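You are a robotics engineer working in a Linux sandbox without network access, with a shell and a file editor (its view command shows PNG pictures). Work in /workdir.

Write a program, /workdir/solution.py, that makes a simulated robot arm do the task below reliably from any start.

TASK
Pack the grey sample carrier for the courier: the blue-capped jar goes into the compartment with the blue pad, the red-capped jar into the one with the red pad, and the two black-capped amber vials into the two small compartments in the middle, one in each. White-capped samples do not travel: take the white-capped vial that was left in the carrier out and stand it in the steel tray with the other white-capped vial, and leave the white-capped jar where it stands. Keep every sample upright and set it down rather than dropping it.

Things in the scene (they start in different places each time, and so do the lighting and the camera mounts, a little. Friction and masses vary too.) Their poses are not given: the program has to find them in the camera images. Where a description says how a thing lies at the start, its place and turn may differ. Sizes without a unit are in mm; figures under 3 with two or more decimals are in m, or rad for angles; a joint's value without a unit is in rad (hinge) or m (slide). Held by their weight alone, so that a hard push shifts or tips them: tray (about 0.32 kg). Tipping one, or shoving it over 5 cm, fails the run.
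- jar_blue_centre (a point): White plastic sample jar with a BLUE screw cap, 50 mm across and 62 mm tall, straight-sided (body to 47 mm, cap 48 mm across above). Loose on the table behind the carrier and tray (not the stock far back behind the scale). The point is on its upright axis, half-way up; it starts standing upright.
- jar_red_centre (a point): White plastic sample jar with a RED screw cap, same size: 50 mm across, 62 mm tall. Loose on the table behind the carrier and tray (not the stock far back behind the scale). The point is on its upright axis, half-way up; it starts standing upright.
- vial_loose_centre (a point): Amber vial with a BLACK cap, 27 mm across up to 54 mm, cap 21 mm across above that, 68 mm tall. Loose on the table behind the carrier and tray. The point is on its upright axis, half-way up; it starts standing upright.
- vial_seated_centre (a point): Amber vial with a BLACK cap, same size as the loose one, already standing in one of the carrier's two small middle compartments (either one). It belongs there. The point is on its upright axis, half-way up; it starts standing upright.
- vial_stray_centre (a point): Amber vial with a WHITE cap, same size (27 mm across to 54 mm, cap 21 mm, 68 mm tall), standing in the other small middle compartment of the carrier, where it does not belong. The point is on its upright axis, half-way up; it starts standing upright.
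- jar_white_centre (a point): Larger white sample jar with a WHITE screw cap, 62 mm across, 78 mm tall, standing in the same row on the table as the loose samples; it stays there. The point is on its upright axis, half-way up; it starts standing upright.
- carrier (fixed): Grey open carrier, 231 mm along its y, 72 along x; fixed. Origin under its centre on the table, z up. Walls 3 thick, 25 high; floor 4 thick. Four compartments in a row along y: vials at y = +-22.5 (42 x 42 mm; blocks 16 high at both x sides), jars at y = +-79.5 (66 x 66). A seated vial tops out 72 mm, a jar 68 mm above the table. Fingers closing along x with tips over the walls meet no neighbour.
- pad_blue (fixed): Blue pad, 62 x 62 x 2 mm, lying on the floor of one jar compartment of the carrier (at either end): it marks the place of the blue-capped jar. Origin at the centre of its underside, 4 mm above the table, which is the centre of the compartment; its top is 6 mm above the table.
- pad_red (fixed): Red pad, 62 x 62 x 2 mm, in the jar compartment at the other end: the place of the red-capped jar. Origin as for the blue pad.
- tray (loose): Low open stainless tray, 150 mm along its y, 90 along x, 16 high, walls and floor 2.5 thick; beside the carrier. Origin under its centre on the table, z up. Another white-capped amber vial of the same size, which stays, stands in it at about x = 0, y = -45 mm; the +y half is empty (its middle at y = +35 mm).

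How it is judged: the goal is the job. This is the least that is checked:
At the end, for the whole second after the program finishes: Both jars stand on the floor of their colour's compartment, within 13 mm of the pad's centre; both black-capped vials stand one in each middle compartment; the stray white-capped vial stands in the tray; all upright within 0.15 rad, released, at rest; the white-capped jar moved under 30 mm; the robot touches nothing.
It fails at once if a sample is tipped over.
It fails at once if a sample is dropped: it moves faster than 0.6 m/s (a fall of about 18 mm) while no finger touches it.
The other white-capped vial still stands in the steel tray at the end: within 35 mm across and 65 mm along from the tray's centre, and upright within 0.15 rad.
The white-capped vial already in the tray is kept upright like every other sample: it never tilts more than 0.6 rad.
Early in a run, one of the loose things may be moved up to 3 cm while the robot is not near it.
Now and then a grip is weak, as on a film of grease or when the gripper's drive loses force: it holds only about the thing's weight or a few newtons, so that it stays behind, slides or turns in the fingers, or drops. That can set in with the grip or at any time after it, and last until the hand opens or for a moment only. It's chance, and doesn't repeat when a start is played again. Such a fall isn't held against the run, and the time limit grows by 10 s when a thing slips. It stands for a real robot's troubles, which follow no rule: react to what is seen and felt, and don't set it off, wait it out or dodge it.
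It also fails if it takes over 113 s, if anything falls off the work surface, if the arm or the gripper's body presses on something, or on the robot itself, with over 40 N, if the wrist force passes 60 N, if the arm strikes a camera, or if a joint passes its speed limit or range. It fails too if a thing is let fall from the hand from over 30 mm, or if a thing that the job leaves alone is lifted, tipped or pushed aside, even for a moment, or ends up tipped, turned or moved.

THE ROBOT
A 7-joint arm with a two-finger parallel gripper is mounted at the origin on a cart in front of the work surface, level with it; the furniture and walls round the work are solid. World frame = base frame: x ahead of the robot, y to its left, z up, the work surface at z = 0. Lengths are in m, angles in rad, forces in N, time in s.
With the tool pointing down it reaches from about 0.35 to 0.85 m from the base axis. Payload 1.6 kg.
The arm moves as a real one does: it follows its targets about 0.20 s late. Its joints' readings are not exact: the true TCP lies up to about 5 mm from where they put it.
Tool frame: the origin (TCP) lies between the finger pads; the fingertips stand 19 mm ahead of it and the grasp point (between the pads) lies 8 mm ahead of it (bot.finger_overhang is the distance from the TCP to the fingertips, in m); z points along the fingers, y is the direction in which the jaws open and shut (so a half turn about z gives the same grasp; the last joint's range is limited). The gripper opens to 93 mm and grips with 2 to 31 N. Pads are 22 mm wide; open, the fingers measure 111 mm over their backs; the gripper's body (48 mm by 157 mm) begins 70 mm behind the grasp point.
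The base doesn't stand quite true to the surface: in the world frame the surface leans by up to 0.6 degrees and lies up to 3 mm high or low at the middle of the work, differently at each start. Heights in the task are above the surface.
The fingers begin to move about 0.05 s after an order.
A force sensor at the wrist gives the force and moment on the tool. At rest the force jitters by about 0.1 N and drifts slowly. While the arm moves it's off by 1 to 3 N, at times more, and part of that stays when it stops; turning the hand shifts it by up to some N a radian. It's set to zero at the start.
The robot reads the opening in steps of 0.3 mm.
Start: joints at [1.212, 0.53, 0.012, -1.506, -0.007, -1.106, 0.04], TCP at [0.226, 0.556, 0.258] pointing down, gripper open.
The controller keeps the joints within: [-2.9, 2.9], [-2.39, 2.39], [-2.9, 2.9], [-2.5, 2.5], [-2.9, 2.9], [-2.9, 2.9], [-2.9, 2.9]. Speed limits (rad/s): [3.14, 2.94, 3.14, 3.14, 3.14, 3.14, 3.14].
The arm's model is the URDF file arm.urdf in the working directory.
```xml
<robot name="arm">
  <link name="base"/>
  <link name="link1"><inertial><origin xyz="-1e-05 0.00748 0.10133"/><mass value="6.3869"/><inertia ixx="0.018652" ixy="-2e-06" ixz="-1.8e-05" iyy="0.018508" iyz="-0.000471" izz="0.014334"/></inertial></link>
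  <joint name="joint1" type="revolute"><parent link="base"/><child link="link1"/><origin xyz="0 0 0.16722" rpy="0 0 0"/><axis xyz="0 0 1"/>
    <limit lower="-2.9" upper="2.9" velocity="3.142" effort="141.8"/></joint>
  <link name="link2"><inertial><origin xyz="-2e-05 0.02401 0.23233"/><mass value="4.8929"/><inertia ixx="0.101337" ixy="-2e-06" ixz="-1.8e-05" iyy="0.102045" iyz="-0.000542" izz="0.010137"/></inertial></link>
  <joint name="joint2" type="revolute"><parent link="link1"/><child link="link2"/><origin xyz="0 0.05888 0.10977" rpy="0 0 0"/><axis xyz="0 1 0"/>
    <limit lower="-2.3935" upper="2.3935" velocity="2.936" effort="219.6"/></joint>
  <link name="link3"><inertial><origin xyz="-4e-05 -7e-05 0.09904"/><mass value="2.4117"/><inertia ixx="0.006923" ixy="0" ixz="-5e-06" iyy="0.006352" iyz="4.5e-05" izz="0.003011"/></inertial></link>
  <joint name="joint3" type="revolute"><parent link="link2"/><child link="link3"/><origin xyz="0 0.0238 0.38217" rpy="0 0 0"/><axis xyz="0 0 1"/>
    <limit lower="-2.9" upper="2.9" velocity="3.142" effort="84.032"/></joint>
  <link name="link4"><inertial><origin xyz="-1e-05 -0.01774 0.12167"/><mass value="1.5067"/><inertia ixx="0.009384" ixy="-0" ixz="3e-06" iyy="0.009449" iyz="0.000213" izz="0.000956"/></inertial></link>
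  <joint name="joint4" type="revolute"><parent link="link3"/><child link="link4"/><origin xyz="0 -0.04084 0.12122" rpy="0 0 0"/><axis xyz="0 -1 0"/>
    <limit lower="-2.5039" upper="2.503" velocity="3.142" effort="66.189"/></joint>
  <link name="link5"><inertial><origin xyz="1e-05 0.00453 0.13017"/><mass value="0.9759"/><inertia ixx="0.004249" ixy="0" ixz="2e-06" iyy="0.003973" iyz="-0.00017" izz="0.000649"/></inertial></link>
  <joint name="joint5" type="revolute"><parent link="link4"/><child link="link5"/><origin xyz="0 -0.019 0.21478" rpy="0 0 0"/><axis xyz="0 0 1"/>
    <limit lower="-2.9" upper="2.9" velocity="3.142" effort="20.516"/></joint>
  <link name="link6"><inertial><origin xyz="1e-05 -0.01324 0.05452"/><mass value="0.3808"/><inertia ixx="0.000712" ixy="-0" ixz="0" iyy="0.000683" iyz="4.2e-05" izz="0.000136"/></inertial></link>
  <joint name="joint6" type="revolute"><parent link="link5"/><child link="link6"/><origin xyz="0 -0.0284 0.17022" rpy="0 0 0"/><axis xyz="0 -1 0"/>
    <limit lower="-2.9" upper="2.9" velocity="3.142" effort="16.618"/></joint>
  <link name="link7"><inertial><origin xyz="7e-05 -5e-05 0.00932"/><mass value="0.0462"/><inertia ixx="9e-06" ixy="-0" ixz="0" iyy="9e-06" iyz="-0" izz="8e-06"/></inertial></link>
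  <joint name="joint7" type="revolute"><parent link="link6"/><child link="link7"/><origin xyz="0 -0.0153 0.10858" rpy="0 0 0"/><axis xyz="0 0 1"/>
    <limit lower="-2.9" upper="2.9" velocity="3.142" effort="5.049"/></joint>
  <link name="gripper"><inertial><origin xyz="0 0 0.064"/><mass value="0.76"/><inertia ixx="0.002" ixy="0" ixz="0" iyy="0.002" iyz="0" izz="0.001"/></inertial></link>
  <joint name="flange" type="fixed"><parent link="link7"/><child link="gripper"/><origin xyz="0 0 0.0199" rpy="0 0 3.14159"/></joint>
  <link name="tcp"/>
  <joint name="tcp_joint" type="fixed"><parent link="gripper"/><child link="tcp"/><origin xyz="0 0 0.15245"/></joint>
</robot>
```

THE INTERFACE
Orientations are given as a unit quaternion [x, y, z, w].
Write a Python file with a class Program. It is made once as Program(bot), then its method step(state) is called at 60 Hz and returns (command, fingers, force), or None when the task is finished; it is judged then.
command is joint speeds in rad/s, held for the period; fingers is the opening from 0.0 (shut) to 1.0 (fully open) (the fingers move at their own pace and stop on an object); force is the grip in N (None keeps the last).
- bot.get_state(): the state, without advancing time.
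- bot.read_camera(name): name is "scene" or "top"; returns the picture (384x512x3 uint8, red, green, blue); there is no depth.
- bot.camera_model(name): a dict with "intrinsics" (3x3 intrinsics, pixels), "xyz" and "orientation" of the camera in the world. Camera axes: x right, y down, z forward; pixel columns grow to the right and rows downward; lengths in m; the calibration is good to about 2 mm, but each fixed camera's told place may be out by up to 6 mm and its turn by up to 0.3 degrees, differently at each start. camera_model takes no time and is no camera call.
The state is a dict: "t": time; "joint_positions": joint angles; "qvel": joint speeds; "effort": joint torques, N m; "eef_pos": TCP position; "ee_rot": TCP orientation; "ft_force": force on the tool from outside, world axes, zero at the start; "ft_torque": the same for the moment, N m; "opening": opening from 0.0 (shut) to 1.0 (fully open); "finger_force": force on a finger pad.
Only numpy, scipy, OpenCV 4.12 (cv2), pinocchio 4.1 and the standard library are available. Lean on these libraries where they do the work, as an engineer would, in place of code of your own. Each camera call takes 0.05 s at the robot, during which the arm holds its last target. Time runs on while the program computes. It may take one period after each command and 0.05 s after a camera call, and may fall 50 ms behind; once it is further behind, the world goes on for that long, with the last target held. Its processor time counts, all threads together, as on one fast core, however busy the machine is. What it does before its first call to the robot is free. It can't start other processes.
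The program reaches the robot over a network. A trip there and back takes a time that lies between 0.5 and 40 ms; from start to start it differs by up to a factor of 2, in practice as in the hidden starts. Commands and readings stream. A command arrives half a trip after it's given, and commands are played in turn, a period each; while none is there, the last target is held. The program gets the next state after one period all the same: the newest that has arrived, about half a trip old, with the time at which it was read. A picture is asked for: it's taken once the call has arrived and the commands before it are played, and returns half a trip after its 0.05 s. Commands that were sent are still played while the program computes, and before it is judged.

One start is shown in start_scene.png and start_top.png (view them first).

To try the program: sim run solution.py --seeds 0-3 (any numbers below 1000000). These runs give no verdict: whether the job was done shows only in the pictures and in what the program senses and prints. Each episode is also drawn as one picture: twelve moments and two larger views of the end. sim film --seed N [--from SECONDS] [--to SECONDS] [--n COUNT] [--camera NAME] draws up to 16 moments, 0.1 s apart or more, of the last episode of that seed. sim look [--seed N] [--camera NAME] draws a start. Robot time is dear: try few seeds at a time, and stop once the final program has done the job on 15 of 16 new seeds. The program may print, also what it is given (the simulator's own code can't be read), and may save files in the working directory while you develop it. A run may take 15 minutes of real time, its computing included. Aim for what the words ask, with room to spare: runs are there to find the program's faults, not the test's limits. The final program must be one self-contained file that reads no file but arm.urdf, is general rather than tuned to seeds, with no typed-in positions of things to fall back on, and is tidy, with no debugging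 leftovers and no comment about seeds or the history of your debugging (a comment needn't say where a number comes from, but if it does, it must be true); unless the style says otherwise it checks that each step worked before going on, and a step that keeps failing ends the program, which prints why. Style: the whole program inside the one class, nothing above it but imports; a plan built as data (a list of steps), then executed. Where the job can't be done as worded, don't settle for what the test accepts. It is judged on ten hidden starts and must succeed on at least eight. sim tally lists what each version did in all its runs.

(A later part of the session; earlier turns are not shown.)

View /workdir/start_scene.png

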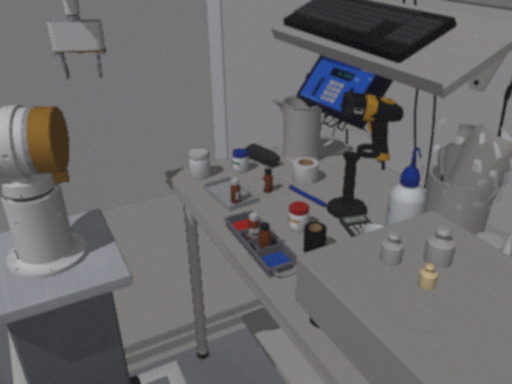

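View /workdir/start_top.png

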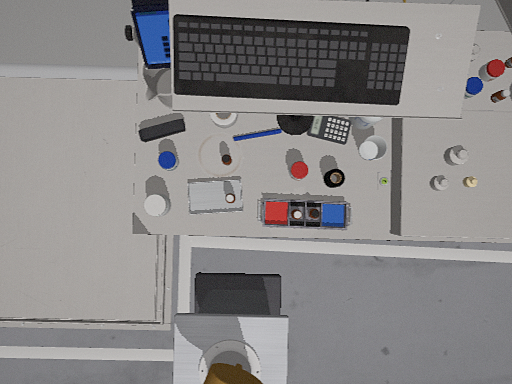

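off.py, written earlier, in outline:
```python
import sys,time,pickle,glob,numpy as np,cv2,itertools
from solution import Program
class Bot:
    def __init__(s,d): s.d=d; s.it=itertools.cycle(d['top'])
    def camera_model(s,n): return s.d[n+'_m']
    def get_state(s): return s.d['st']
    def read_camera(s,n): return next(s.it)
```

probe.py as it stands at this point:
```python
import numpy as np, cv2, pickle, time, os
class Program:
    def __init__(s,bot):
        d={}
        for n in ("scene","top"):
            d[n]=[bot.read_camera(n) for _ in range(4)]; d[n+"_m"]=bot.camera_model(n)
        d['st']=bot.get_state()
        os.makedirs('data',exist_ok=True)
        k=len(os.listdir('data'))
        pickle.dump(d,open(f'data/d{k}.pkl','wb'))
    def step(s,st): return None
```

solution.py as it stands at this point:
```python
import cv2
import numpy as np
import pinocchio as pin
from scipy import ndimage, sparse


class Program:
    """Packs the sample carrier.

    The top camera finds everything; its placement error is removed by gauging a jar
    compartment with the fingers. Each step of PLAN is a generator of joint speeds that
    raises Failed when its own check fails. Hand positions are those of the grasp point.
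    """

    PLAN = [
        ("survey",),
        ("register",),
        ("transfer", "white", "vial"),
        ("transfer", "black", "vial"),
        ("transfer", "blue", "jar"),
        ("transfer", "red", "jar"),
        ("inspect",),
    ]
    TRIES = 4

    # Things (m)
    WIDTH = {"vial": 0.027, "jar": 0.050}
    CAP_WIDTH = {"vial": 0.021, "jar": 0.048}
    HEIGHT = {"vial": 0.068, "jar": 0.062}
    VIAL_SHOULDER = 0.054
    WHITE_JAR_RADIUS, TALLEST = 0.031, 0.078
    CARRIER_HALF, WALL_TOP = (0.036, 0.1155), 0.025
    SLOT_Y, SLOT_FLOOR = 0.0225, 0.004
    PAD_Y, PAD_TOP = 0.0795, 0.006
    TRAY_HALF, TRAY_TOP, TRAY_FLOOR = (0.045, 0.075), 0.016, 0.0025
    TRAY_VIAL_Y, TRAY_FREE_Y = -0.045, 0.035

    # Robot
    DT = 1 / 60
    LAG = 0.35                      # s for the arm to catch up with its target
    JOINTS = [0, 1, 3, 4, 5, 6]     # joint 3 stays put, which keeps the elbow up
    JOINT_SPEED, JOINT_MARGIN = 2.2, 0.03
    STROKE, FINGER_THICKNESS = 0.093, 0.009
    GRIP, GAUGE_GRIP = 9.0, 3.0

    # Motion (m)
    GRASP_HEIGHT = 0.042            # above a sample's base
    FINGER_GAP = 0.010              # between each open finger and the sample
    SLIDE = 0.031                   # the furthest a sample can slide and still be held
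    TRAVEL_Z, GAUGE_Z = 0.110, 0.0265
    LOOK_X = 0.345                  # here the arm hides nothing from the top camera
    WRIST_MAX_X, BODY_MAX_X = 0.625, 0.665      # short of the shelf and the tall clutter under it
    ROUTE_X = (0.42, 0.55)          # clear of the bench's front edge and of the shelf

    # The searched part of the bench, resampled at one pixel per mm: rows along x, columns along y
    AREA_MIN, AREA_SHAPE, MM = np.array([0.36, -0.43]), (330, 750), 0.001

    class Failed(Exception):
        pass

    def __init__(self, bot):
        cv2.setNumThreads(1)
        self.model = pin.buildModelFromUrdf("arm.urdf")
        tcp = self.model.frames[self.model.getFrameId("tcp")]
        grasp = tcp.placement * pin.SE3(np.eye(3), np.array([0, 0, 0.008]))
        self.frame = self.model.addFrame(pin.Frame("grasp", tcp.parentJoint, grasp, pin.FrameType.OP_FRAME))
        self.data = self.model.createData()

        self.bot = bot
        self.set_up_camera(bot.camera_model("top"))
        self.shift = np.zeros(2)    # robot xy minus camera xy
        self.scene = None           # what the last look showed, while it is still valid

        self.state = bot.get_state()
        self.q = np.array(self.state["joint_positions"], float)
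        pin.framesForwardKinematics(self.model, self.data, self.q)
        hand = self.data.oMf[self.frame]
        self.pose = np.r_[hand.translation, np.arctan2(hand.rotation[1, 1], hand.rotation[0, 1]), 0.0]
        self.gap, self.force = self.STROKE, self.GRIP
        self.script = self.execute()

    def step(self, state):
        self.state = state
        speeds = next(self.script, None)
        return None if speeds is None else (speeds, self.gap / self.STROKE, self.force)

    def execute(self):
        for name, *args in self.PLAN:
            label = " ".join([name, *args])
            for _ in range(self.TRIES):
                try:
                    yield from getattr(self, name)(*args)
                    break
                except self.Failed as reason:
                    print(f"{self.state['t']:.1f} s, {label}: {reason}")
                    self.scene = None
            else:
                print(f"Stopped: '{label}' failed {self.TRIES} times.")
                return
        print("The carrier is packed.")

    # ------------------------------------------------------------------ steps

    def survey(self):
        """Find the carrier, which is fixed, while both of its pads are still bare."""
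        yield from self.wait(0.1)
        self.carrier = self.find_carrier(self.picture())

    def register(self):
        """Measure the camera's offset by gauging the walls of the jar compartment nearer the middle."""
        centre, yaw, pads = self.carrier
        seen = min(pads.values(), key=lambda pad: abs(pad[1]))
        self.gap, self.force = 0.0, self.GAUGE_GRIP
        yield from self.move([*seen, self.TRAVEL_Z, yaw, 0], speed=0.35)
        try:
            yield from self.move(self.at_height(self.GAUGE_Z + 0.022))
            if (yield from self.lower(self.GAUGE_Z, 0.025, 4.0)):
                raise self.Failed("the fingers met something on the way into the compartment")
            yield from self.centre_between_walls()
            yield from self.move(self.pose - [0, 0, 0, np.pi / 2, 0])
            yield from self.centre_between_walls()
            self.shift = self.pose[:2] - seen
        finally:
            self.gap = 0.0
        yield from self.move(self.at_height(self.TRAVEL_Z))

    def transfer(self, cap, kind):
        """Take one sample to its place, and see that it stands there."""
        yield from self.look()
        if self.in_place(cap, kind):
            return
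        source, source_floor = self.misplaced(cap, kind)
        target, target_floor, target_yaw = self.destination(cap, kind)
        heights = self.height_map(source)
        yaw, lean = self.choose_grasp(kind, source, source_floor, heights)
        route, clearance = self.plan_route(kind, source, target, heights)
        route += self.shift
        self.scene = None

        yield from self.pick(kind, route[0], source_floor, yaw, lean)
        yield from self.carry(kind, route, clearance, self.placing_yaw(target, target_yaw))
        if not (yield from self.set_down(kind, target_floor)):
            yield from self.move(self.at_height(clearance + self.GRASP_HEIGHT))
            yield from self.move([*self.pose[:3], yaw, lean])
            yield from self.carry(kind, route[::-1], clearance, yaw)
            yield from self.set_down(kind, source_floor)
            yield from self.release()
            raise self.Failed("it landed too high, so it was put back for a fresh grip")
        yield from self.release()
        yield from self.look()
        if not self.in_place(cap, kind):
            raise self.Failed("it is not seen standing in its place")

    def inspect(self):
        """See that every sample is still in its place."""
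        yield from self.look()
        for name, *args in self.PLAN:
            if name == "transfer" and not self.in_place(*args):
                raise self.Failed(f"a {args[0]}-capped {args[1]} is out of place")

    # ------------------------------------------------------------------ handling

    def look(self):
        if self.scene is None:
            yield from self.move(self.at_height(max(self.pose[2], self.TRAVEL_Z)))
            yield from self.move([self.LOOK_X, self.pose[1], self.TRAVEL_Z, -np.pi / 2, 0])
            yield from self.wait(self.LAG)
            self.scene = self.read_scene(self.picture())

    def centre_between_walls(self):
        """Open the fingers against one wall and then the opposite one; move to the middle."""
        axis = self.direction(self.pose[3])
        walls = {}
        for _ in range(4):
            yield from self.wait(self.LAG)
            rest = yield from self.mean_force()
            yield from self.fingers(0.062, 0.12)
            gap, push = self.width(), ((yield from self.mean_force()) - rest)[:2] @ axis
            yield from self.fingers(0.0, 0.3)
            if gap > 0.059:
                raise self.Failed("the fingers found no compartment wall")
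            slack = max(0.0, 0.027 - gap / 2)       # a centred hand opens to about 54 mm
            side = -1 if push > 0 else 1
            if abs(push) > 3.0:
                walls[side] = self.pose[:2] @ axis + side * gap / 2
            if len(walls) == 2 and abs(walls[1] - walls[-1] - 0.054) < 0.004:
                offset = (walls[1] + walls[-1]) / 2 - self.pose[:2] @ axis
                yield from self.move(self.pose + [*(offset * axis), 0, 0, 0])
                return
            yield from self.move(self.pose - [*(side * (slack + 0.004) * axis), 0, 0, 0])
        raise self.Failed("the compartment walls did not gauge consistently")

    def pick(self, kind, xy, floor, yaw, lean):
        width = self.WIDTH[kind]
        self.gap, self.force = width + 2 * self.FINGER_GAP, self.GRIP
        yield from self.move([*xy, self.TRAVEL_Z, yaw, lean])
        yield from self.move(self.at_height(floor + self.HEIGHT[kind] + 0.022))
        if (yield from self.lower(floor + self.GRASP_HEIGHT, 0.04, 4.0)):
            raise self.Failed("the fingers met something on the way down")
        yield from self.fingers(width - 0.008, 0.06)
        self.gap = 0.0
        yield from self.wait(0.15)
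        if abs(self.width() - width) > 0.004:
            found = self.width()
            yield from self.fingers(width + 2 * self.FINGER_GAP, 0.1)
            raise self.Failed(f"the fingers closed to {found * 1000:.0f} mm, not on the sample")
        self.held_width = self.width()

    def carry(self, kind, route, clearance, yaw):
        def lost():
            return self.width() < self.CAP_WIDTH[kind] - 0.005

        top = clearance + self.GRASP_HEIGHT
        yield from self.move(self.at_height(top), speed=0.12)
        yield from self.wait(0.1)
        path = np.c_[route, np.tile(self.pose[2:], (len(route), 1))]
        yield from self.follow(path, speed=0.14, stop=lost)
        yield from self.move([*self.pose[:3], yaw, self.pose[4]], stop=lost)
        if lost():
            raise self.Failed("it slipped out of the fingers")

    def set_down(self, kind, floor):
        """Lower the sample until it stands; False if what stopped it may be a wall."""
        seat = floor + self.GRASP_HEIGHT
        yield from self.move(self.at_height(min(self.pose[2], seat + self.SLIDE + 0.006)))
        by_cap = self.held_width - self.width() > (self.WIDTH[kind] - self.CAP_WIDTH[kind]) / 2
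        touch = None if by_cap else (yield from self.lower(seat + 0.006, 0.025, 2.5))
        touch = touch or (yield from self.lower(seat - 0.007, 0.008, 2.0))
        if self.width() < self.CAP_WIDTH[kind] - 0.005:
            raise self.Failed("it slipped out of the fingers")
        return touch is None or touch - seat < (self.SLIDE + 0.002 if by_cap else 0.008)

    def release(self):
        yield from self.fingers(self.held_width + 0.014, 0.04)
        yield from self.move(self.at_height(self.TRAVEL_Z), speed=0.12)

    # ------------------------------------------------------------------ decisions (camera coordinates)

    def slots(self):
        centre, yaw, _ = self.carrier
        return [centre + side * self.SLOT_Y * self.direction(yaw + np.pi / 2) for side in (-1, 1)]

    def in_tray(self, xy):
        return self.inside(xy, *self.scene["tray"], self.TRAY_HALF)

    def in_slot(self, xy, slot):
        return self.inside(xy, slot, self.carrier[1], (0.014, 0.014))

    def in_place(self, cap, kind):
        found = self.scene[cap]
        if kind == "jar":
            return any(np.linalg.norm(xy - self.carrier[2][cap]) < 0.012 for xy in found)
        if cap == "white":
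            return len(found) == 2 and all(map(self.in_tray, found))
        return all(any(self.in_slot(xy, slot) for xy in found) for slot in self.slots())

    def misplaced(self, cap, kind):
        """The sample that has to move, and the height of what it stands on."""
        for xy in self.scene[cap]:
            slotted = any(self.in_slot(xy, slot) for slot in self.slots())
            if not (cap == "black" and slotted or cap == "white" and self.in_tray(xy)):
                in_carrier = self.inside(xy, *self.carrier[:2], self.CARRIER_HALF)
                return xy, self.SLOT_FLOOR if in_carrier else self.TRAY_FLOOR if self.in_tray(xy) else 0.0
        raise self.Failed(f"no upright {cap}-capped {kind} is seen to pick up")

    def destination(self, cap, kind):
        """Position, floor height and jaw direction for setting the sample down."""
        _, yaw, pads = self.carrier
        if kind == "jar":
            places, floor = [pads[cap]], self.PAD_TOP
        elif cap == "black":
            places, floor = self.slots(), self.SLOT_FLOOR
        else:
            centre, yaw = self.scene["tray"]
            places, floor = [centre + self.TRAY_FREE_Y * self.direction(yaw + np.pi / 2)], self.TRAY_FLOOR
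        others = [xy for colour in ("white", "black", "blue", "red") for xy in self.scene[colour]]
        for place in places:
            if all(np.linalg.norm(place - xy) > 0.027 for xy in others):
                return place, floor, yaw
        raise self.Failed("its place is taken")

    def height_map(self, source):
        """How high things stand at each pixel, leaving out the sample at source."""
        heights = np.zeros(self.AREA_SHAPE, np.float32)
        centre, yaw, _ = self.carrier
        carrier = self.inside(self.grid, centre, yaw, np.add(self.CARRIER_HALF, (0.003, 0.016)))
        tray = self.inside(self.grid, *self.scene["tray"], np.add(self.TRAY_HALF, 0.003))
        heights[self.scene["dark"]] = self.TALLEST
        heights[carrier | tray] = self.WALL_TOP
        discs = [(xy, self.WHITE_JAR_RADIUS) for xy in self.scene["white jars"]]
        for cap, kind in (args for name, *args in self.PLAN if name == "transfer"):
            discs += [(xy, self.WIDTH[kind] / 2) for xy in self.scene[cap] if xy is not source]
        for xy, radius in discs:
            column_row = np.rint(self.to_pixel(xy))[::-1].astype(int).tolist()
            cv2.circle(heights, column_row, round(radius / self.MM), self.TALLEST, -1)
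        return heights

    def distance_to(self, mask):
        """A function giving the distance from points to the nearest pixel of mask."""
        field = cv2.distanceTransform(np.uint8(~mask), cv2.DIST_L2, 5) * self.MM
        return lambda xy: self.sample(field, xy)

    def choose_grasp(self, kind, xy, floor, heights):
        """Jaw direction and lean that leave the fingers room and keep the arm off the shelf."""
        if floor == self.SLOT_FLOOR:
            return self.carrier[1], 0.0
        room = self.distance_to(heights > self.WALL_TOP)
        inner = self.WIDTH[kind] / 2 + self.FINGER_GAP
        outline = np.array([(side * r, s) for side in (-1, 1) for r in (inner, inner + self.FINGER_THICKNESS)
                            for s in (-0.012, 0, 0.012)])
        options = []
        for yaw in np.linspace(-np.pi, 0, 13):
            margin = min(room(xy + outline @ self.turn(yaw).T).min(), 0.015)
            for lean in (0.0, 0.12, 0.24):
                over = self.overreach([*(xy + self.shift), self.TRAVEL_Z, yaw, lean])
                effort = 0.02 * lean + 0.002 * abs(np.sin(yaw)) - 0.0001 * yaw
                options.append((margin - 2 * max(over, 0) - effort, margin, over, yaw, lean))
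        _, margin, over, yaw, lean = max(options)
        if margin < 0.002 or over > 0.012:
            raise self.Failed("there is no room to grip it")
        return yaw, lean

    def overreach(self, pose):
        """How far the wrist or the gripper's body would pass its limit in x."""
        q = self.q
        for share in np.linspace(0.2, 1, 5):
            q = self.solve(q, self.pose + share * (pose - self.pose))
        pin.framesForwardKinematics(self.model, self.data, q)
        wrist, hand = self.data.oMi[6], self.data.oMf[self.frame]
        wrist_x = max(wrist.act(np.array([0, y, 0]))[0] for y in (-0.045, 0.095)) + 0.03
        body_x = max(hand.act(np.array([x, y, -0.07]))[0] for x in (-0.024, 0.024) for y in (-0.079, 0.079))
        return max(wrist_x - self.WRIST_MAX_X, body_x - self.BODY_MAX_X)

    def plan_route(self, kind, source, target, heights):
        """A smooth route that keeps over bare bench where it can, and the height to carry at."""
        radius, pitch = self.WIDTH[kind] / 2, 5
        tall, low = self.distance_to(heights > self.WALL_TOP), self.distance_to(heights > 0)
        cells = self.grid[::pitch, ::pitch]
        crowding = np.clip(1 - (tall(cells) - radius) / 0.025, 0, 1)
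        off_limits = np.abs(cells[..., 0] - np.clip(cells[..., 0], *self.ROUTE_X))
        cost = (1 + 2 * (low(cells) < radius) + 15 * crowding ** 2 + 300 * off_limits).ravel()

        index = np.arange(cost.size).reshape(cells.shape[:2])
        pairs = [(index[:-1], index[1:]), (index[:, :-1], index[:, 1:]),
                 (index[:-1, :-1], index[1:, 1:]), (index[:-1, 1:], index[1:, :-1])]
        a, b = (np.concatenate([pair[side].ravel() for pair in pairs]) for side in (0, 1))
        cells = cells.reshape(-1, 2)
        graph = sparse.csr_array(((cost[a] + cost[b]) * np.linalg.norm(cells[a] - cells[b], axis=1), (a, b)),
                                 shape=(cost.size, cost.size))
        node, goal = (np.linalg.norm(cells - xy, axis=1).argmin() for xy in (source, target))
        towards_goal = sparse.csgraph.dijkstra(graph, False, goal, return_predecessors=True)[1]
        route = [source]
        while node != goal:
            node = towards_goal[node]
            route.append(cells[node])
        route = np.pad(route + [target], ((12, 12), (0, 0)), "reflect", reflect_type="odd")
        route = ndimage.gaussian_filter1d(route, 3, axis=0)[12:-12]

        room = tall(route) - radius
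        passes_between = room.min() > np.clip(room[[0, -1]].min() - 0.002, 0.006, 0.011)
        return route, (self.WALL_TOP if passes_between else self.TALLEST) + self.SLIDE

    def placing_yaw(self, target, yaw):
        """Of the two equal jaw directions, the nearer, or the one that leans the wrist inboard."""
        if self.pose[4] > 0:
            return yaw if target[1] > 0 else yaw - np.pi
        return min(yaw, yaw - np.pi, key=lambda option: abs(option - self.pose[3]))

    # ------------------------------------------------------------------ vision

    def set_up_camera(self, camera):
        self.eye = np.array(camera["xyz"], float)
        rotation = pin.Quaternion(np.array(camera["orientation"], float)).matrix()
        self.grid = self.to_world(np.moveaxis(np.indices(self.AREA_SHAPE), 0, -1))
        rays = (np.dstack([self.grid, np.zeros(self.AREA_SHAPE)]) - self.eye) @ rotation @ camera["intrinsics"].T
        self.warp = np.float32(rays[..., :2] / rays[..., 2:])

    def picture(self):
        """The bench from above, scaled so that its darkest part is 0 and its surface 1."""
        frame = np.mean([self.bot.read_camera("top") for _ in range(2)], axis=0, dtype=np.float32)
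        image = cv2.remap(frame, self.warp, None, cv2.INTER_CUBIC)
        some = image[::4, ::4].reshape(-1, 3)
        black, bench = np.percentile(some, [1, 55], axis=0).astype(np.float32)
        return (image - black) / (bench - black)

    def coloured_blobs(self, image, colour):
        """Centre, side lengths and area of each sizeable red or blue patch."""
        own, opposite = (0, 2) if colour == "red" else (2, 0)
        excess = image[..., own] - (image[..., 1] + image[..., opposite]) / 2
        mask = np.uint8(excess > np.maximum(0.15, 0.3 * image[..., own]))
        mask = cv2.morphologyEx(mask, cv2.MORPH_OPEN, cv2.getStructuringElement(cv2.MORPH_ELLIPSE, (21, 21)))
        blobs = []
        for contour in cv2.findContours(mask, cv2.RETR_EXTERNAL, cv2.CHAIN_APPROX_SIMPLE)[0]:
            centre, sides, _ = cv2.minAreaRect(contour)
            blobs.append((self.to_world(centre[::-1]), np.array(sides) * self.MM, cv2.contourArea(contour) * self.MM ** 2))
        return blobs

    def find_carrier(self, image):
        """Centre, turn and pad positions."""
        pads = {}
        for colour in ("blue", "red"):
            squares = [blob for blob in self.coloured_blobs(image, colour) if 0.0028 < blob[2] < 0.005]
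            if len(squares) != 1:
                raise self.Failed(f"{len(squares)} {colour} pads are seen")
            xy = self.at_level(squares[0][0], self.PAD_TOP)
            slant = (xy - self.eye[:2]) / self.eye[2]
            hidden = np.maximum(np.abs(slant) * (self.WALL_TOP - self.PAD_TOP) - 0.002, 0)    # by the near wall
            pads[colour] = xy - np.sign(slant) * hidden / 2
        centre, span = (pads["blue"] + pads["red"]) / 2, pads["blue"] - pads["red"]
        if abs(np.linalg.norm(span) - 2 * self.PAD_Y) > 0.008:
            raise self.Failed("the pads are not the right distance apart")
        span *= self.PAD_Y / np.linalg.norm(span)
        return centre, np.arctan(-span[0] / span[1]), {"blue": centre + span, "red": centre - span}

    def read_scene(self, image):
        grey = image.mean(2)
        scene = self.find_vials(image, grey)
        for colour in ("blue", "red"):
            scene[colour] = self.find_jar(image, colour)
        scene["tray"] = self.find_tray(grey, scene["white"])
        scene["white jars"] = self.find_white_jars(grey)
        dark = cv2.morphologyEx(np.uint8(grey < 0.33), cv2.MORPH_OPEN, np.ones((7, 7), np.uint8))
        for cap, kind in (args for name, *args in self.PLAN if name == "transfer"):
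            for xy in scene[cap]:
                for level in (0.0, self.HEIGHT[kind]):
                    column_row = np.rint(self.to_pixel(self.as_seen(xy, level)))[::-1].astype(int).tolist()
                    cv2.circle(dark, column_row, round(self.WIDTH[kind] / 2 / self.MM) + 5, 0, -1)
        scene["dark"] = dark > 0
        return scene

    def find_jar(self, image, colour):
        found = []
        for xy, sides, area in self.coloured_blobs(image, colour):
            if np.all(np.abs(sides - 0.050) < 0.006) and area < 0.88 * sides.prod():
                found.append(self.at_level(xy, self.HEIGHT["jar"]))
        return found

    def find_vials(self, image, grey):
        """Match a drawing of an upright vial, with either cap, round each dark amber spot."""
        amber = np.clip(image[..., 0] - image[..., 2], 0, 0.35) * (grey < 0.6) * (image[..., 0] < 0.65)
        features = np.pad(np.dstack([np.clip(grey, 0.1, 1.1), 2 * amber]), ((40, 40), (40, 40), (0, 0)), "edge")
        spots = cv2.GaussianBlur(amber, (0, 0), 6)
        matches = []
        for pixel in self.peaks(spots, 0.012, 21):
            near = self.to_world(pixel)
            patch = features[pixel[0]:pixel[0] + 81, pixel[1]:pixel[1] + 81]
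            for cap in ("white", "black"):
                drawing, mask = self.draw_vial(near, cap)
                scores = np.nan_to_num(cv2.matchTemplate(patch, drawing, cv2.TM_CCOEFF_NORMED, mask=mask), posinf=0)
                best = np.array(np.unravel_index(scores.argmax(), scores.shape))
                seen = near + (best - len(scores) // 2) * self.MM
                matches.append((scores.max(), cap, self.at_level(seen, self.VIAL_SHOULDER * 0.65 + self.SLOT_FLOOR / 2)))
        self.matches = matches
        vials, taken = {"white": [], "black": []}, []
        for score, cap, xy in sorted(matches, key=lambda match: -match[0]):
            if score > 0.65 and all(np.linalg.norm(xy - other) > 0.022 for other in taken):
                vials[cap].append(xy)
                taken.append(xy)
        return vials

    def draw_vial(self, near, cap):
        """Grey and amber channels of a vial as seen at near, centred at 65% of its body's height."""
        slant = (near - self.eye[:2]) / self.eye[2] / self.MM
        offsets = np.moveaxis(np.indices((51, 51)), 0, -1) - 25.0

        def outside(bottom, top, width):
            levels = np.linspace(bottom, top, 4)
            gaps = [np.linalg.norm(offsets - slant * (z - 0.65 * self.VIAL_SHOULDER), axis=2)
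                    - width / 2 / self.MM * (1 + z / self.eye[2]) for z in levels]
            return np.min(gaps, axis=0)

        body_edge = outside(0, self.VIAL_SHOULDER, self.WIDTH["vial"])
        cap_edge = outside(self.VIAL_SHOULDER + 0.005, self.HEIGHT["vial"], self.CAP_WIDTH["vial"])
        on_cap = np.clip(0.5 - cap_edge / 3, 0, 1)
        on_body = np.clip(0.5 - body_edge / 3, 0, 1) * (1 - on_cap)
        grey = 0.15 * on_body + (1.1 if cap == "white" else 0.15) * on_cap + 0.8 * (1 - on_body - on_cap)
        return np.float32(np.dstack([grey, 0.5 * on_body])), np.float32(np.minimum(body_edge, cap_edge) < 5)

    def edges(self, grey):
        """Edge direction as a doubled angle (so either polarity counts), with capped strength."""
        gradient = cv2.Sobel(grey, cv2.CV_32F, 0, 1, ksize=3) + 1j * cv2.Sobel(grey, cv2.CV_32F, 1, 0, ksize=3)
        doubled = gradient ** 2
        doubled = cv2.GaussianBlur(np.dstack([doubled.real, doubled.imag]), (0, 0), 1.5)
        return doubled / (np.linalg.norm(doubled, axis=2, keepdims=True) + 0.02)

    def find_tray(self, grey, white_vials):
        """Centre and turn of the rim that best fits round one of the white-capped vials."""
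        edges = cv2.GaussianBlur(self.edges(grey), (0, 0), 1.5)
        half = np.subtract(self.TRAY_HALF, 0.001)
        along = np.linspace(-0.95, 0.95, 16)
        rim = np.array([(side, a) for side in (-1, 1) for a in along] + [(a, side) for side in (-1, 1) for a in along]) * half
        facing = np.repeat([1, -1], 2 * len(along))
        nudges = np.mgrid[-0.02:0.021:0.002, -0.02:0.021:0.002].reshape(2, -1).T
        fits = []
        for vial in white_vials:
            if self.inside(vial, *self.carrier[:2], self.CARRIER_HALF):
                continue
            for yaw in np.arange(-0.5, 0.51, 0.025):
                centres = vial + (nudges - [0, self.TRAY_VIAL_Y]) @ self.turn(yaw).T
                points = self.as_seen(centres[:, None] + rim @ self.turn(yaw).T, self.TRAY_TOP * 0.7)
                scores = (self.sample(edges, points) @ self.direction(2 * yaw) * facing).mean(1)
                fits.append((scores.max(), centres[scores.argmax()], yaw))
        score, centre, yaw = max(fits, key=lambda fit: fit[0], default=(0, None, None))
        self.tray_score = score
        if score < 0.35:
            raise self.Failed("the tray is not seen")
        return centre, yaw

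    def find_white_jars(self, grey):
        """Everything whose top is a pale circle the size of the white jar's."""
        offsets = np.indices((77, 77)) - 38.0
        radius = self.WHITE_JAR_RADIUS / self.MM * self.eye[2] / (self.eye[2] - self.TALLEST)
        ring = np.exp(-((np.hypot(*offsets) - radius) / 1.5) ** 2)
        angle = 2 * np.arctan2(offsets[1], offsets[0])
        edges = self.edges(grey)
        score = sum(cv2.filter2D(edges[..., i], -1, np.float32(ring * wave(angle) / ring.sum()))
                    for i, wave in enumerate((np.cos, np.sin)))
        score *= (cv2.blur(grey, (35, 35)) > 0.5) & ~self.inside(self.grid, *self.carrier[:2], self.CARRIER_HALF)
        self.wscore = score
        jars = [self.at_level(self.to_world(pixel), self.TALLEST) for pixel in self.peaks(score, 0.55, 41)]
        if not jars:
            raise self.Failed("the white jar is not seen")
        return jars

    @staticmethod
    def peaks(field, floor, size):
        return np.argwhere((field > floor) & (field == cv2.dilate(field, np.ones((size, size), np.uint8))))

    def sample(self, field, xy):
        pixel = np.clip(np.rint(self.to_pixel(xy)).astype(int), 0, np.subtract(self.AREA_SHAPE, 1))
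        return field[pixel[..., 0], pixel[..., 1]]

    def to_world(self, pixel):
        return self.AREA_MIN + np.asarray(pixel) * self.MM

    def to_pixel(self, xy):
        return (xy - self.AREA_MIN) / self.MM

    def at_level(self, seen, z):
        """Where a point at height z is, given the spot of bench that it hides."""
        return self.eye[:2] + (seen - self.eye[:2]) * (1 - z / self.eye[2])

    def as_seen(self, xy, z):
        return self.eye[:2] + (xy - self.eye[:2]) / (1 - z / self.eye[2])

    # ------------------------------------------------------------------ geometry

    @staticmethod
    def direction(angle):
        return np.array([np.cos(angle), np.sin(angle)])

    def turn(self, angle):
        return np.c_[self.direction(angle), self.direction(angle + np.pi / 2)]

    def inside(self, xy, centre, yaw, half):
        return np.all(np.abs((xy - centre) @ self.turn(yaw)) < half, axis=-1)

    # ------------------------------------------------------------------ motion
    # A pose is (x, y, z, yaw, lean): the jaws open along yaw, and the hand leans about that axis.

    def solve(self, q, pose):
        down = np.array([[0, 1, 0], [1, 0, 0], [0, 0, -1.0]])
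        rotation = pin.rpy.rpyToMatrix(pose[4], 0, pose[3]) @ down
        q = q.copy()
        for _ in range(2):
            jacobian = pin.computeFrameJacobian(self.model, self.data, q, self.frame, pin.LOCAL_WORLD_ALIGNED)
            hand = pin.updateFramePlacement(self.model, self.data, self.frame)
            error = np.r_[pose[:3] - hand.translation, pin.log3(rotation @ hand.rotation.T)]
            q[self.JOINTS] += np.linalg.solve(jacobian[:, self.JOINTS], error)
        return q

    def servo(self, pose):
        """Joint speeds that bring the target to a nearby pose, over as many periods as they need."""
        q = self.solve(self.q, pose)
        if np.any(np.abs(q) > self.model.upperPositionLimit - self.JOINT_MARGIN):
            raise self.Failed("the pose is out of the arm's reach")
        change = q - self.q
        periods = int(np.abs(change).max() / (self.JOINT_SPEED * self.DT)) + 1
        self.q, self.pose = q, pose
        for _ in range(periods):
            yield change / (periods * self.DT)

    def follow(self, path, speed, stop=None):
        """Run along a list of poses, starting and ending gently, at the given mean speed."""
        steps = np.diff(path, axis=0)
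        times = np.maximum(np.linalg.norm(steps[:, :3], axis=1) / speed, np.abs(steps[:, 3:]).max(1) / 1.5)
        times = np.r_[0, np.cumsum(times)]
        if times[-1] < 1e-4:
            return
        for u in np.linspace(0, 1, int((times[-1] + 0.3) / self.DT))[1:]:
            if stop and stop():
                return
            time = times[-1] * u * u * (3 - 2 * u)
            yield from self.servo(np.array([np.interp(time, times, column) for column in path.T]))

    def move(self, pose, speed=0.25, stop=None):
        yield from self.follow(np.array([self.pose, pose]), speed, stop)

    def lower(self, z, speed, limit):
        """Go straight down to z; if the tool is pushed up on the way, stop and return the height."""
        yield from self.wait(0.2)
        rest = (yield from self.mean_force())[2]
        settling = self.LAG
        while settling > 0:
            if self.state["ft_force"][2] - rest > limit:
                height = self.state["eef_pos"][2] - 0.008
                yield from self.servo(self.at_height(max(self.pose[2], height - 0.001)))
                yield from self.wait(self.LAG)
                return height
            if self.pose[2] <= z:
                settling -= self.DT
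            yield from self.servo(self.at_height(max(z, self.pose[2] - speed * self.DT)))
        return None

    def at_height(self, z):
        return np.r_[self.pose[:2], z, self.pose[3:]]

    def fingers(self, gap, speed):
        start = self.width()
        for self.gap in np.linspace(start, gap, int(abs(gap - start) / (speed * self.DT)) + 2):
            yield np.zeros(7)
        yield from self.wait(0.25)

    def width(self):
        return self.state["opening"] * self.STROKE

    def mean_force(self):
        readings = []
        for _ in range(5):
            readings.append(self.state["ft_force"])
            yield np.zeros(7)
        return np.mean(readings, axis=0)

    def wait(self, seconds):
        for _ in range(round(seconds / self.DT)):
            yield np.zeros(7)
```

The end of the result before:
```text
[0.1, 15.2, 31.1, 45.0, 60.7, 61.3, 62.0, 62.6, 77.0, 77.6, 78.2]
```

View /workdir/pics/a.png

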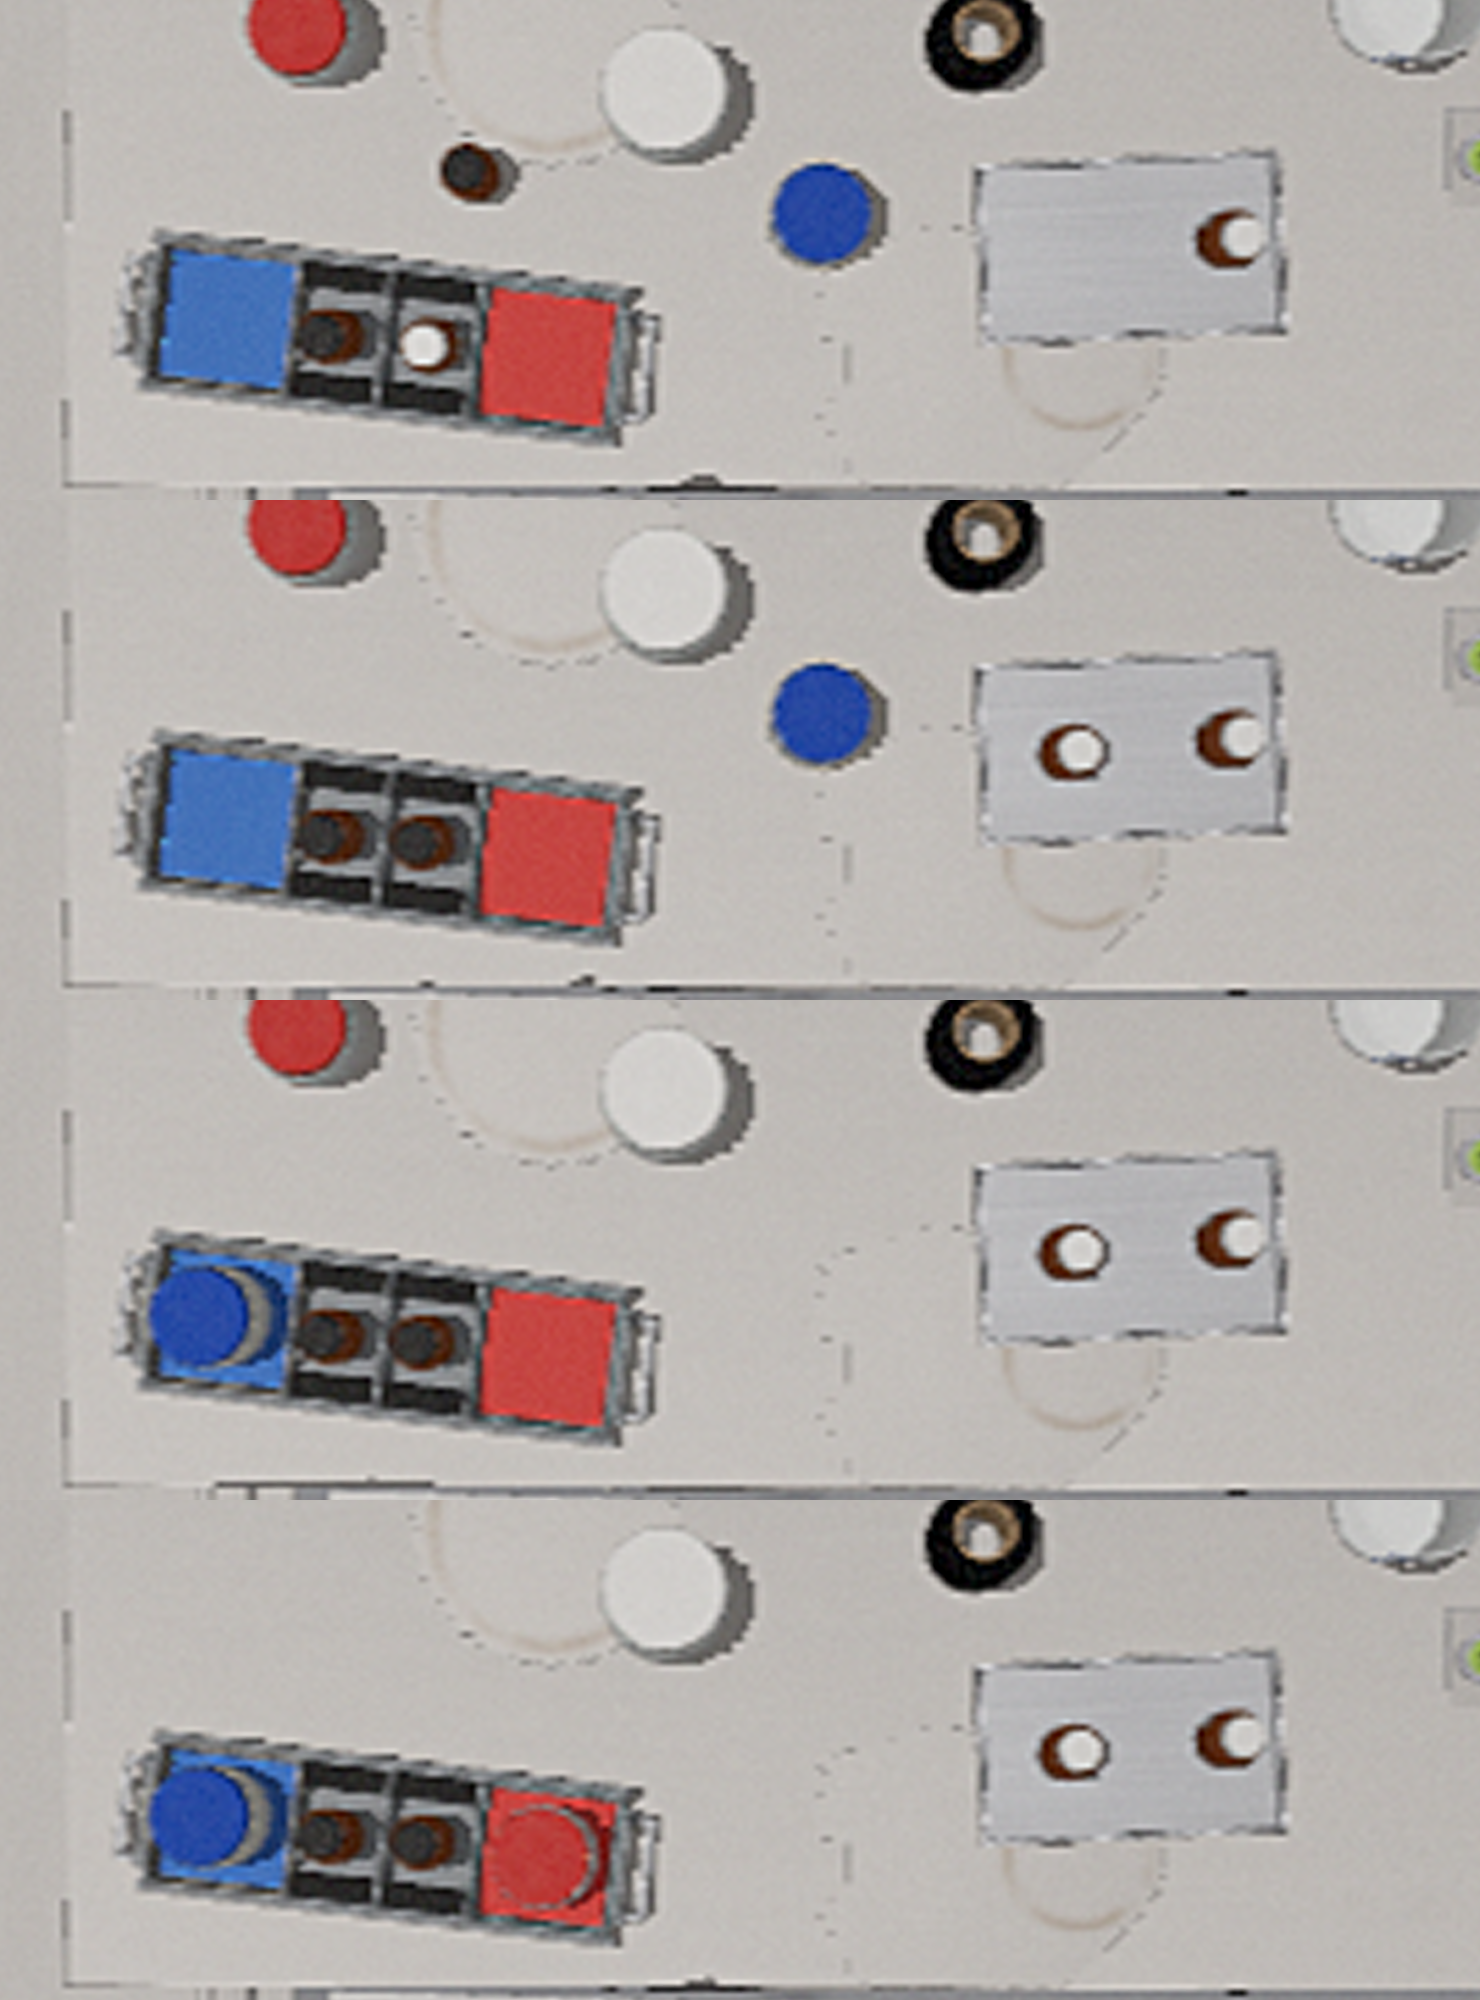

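```bash
cd /workdir; python3 - <<'E'
s=open('solution.py').read()
def rep(a,b,n=1):
    global s
    assert s.count(a)>=1,a
    s=s.replace(a,b)
def between(a,b,new):
    global s
    i=s.index(a); j=s.index(b,i); s=s[:i]+new+s[j:]
between("    def coloured_blobs","    def find_carrier",'''    @staticmethod
    def tint(image, colour):
        """How red or blue each pixel is: 0 for grey, about 0.6 for a cap or a pad, in light or shade."""
        own, opposite = (0, 2) if colour == "red" else (2, 0)
        return (image[..., own] - (image[..., 1] + image[..., opposite]) / 2) / np.maximum(image[..., own], 0.5)

''')
between("            squares = [blob","            slant = (xy",'''            mask = cv2.morphologyEx(np.uint8(self.tint(image, colour) > 0.3), cv2.MORPH_OPEN,
                                    cv2.getStructuringElement(cv2.MORPH_ELLIPSE, (21, 21)))
            contours = cv2.findContours(mask, cv2.RETR_EXTERNAL, cv2.CHAIN_APPROX_SIMPLE)[0]
            squares = [contour for contour in contours if 53 ** 2 < cv2.contourArea(contour) < 70 ** 2]
            if len(squares) != 1:
                raise self.Failed(f"{len(squares)} {colour} pads are seen")
            xy = self.at_level(self.to_world(cv2.minAreaRect(squares[0])[0][::-1]), self.PAD_TOP)
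''')
between("    def find_jar","    def find_vials",'''    def find_jar(self, image, colour):
        """The best cap-sized circle that is more tinted inside than just outside, as a list of one or none."""
        tint = self.tint(image, colour)
        gradient = np.dstack([cv2.Sobel(tint, cv2.CV_32F, 0, 1), cv2.Sobel(tint, cv2.CV_32F, 1, 0)])
        gradient /= np.linalg.norm(gradient, axis=2, keepdims=True) + 0.15
        level = self.HEIGHT["jar"] - self.JAR_CAP_HEIGHT / 2
        score = -self.ring_score(gradient, self.CAP_WIDTH["jar"] / 2, level, 1)
        score *= cv2.blur(np.float32(tint > 0.3), (29, 29)) > 0.95
        self.jscore = score.max()
        if score.max() < 0.4:
            return []
        return [self.standing_at(self.to_world(np.unravel_index(score.argmax(), score.shape)), level)]

    def ring_score(self, field, radius, level, harmonic):
        """At each pixel, how well a field of (multiplied) angles points radially on a circle round it."""
        offsets = np.indices((77, 77)) - 38.0
        radius *= self.eye[2] / (self.eye[2] - level) / self.MM
        ring = np.exp(-((np.hypot(*offsets) - radius) / 1.5) ** 2)
        kernels = ring / ring.sum() * self.direction(harmonic * np.arctan2(offsets[1], offsets[0]))
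        return sum(cv2.filter2D(field[..., i], -1, np.float32(kernels[i])) for i in range(2))

''')
between("        offsets = np.indices((77, 77)) - 38.0\n        radius = self.WHITE","        score *= (cv2.blur(grey",'''        score = self.ring_score(self.edges(grey), self.WHITE_JAR_RADIUS, self.TALLEST, 2)
''')
rep("self.at_level(seen, self.VIAL_SHOULDER * 0.65 + self.SLOT_FLOOR / 2)","self.standing_at(seen, 0.65 * self.VIAL_SHOULDER)")
rep("    VIAL_SHOULDER = 0.054\n","    VIAL_SHOULDER, JAR_CAP_HEIGHT = 0.054, 0.015\n")
rep("    def as_seen(",'''    def standing_at(self, seen, level):
        """Where a sample stands, given where the point at level on its axis is seen."""
        in_carrier = self.inside(self.at_level(seen, level), *self.carrier[:2], self.CARRIER_HALF)
        return self.at_level(seen, level + in_carrier * self.SLOT_FLOOR)

    def as_seen(''')
open('solution.py','w').write(s)
E
cat > off2.py <<'E'
from off import *
for k in range(12):
    P=Program(Bot(pickle.load(open(f'data/d{k}.pkl','rb')))); im=P.picture(); P.carrier=P.find_carrier(im)
    o=[]
    for c in('red','blue'):
        j=P.find_jar(im,c); a=P.jscore
        im2=im.copy(); im2[np.linalg.norm(P.grid-P.as_seen(j[0],.06),axis=2)<.032]=1; P.find_jar(im2,c); o+=[a,P.jscore]
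    c=[]
    for col in('red','blue'):
        m=cv2.morphologyEx(np.uint8(P.tint(im,col)>.3),cv2.MORPH_OPEN,np.ones((21,21),np.uint8)); q=max(cv2.findContours(m,0,2)[0],key=cv2.contourArea)
        c.append(P.at_level(P.to_world(cv2.minAreaRect(q)[0][::-1]),.006))
    print(k,np.array(o),'span',round(np.linalg.norm(c[0]-c[1])*1e3,1),P.carrier[0])
d=pickle.load(open('exp/r460667.pkl','rb')); F=[f[2] for f in d['frames']]
P=Program(Bot(dict(top=F,top_m=d['top_m'],st=d['log'][0][0]))); P.carrier=P.find_carrier(P.picture())
for i in range(len(F)//2-1):
    im=P.picture(); print([((P.find_jar(im,c)[0]-P.carrier[2][c])*1e3,round(float(P.jscore),2)) for c in('red','blue')])
E
python3 off2.py
```

```text
0 [0.869 0.287 0.85  0.27 ] span 160.1 [0.451 0.125]
1 [0.868 0.258 0.847 0.253] span 158.8 [ 0.446 -0.18 ]
2 [0.857 0.318 0.84  0.268] span 159.8 [ 0.431 -0.279]
3 [0.869 0.289 0.855 0.275] span 160.1 [0.443 0.105]
4 [0.853 0.315 0.84  0.306] span 158.1 [ 0.451 -0.192]
5 [0.845 0.298 0.845 0.244] span 159.5 [0.442 0.1  ]
6 [0.871 0.306 0.857 0.266] span 160.4 [0.469 0.053]
7 [0.862 0.286 0.852 0.29 ] span 159.1 [ 0.428 -0.229]
8 [0.869 0.284 0.844 0.308] span 160.1 [0.467 0.143]
9 [0.857 0.314 0.816 0.308] span 160.1 [ 0.47  -0.178]
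10 [0.871 0.288 0.854 0.299] span 158.9 [0.434 0.028]
11 [0.857 0.299 0.846 0.257] span 158.5 [0.425 0.1  ]
[(array([159.76, 116.69]), 0.87), (array([  50.198, -293.688]), 0.87)]
[(array([159.76, 116.69]), 0.87), (array([  50.198, -293.688]), 0.87)]
[(array([159.76, 116.69]), 0.87), (array([  50.198, -293.688]), 0.87)]
[(array([159.76, 116.69]), 0.87), (array([1.219, 5.138]), 0.74)]
[(array([159.76, 116.69]), 0.87), (array([1.219, 5.138]), 0.74)]
[(array([159.76, 116.69]), 0.87), (array([1.219, 5.138]), 0.73)]
[(array([159.76, 116.69]), 0.87), (array([1.219, 5.138]), 0.74)]
Traceback (most recent call last):
  File "/workdir/off2.py", line 16, in <module>
    im=P.picture(); print([((P.find_jar(im,c)[0]-P.carrier[2][c])*1e3,round(float(P.jscore),2)) for c in('red','blue')])
                             ~~~~~~~~~~~~~~~~^^^
IndexError: list index out of range
```

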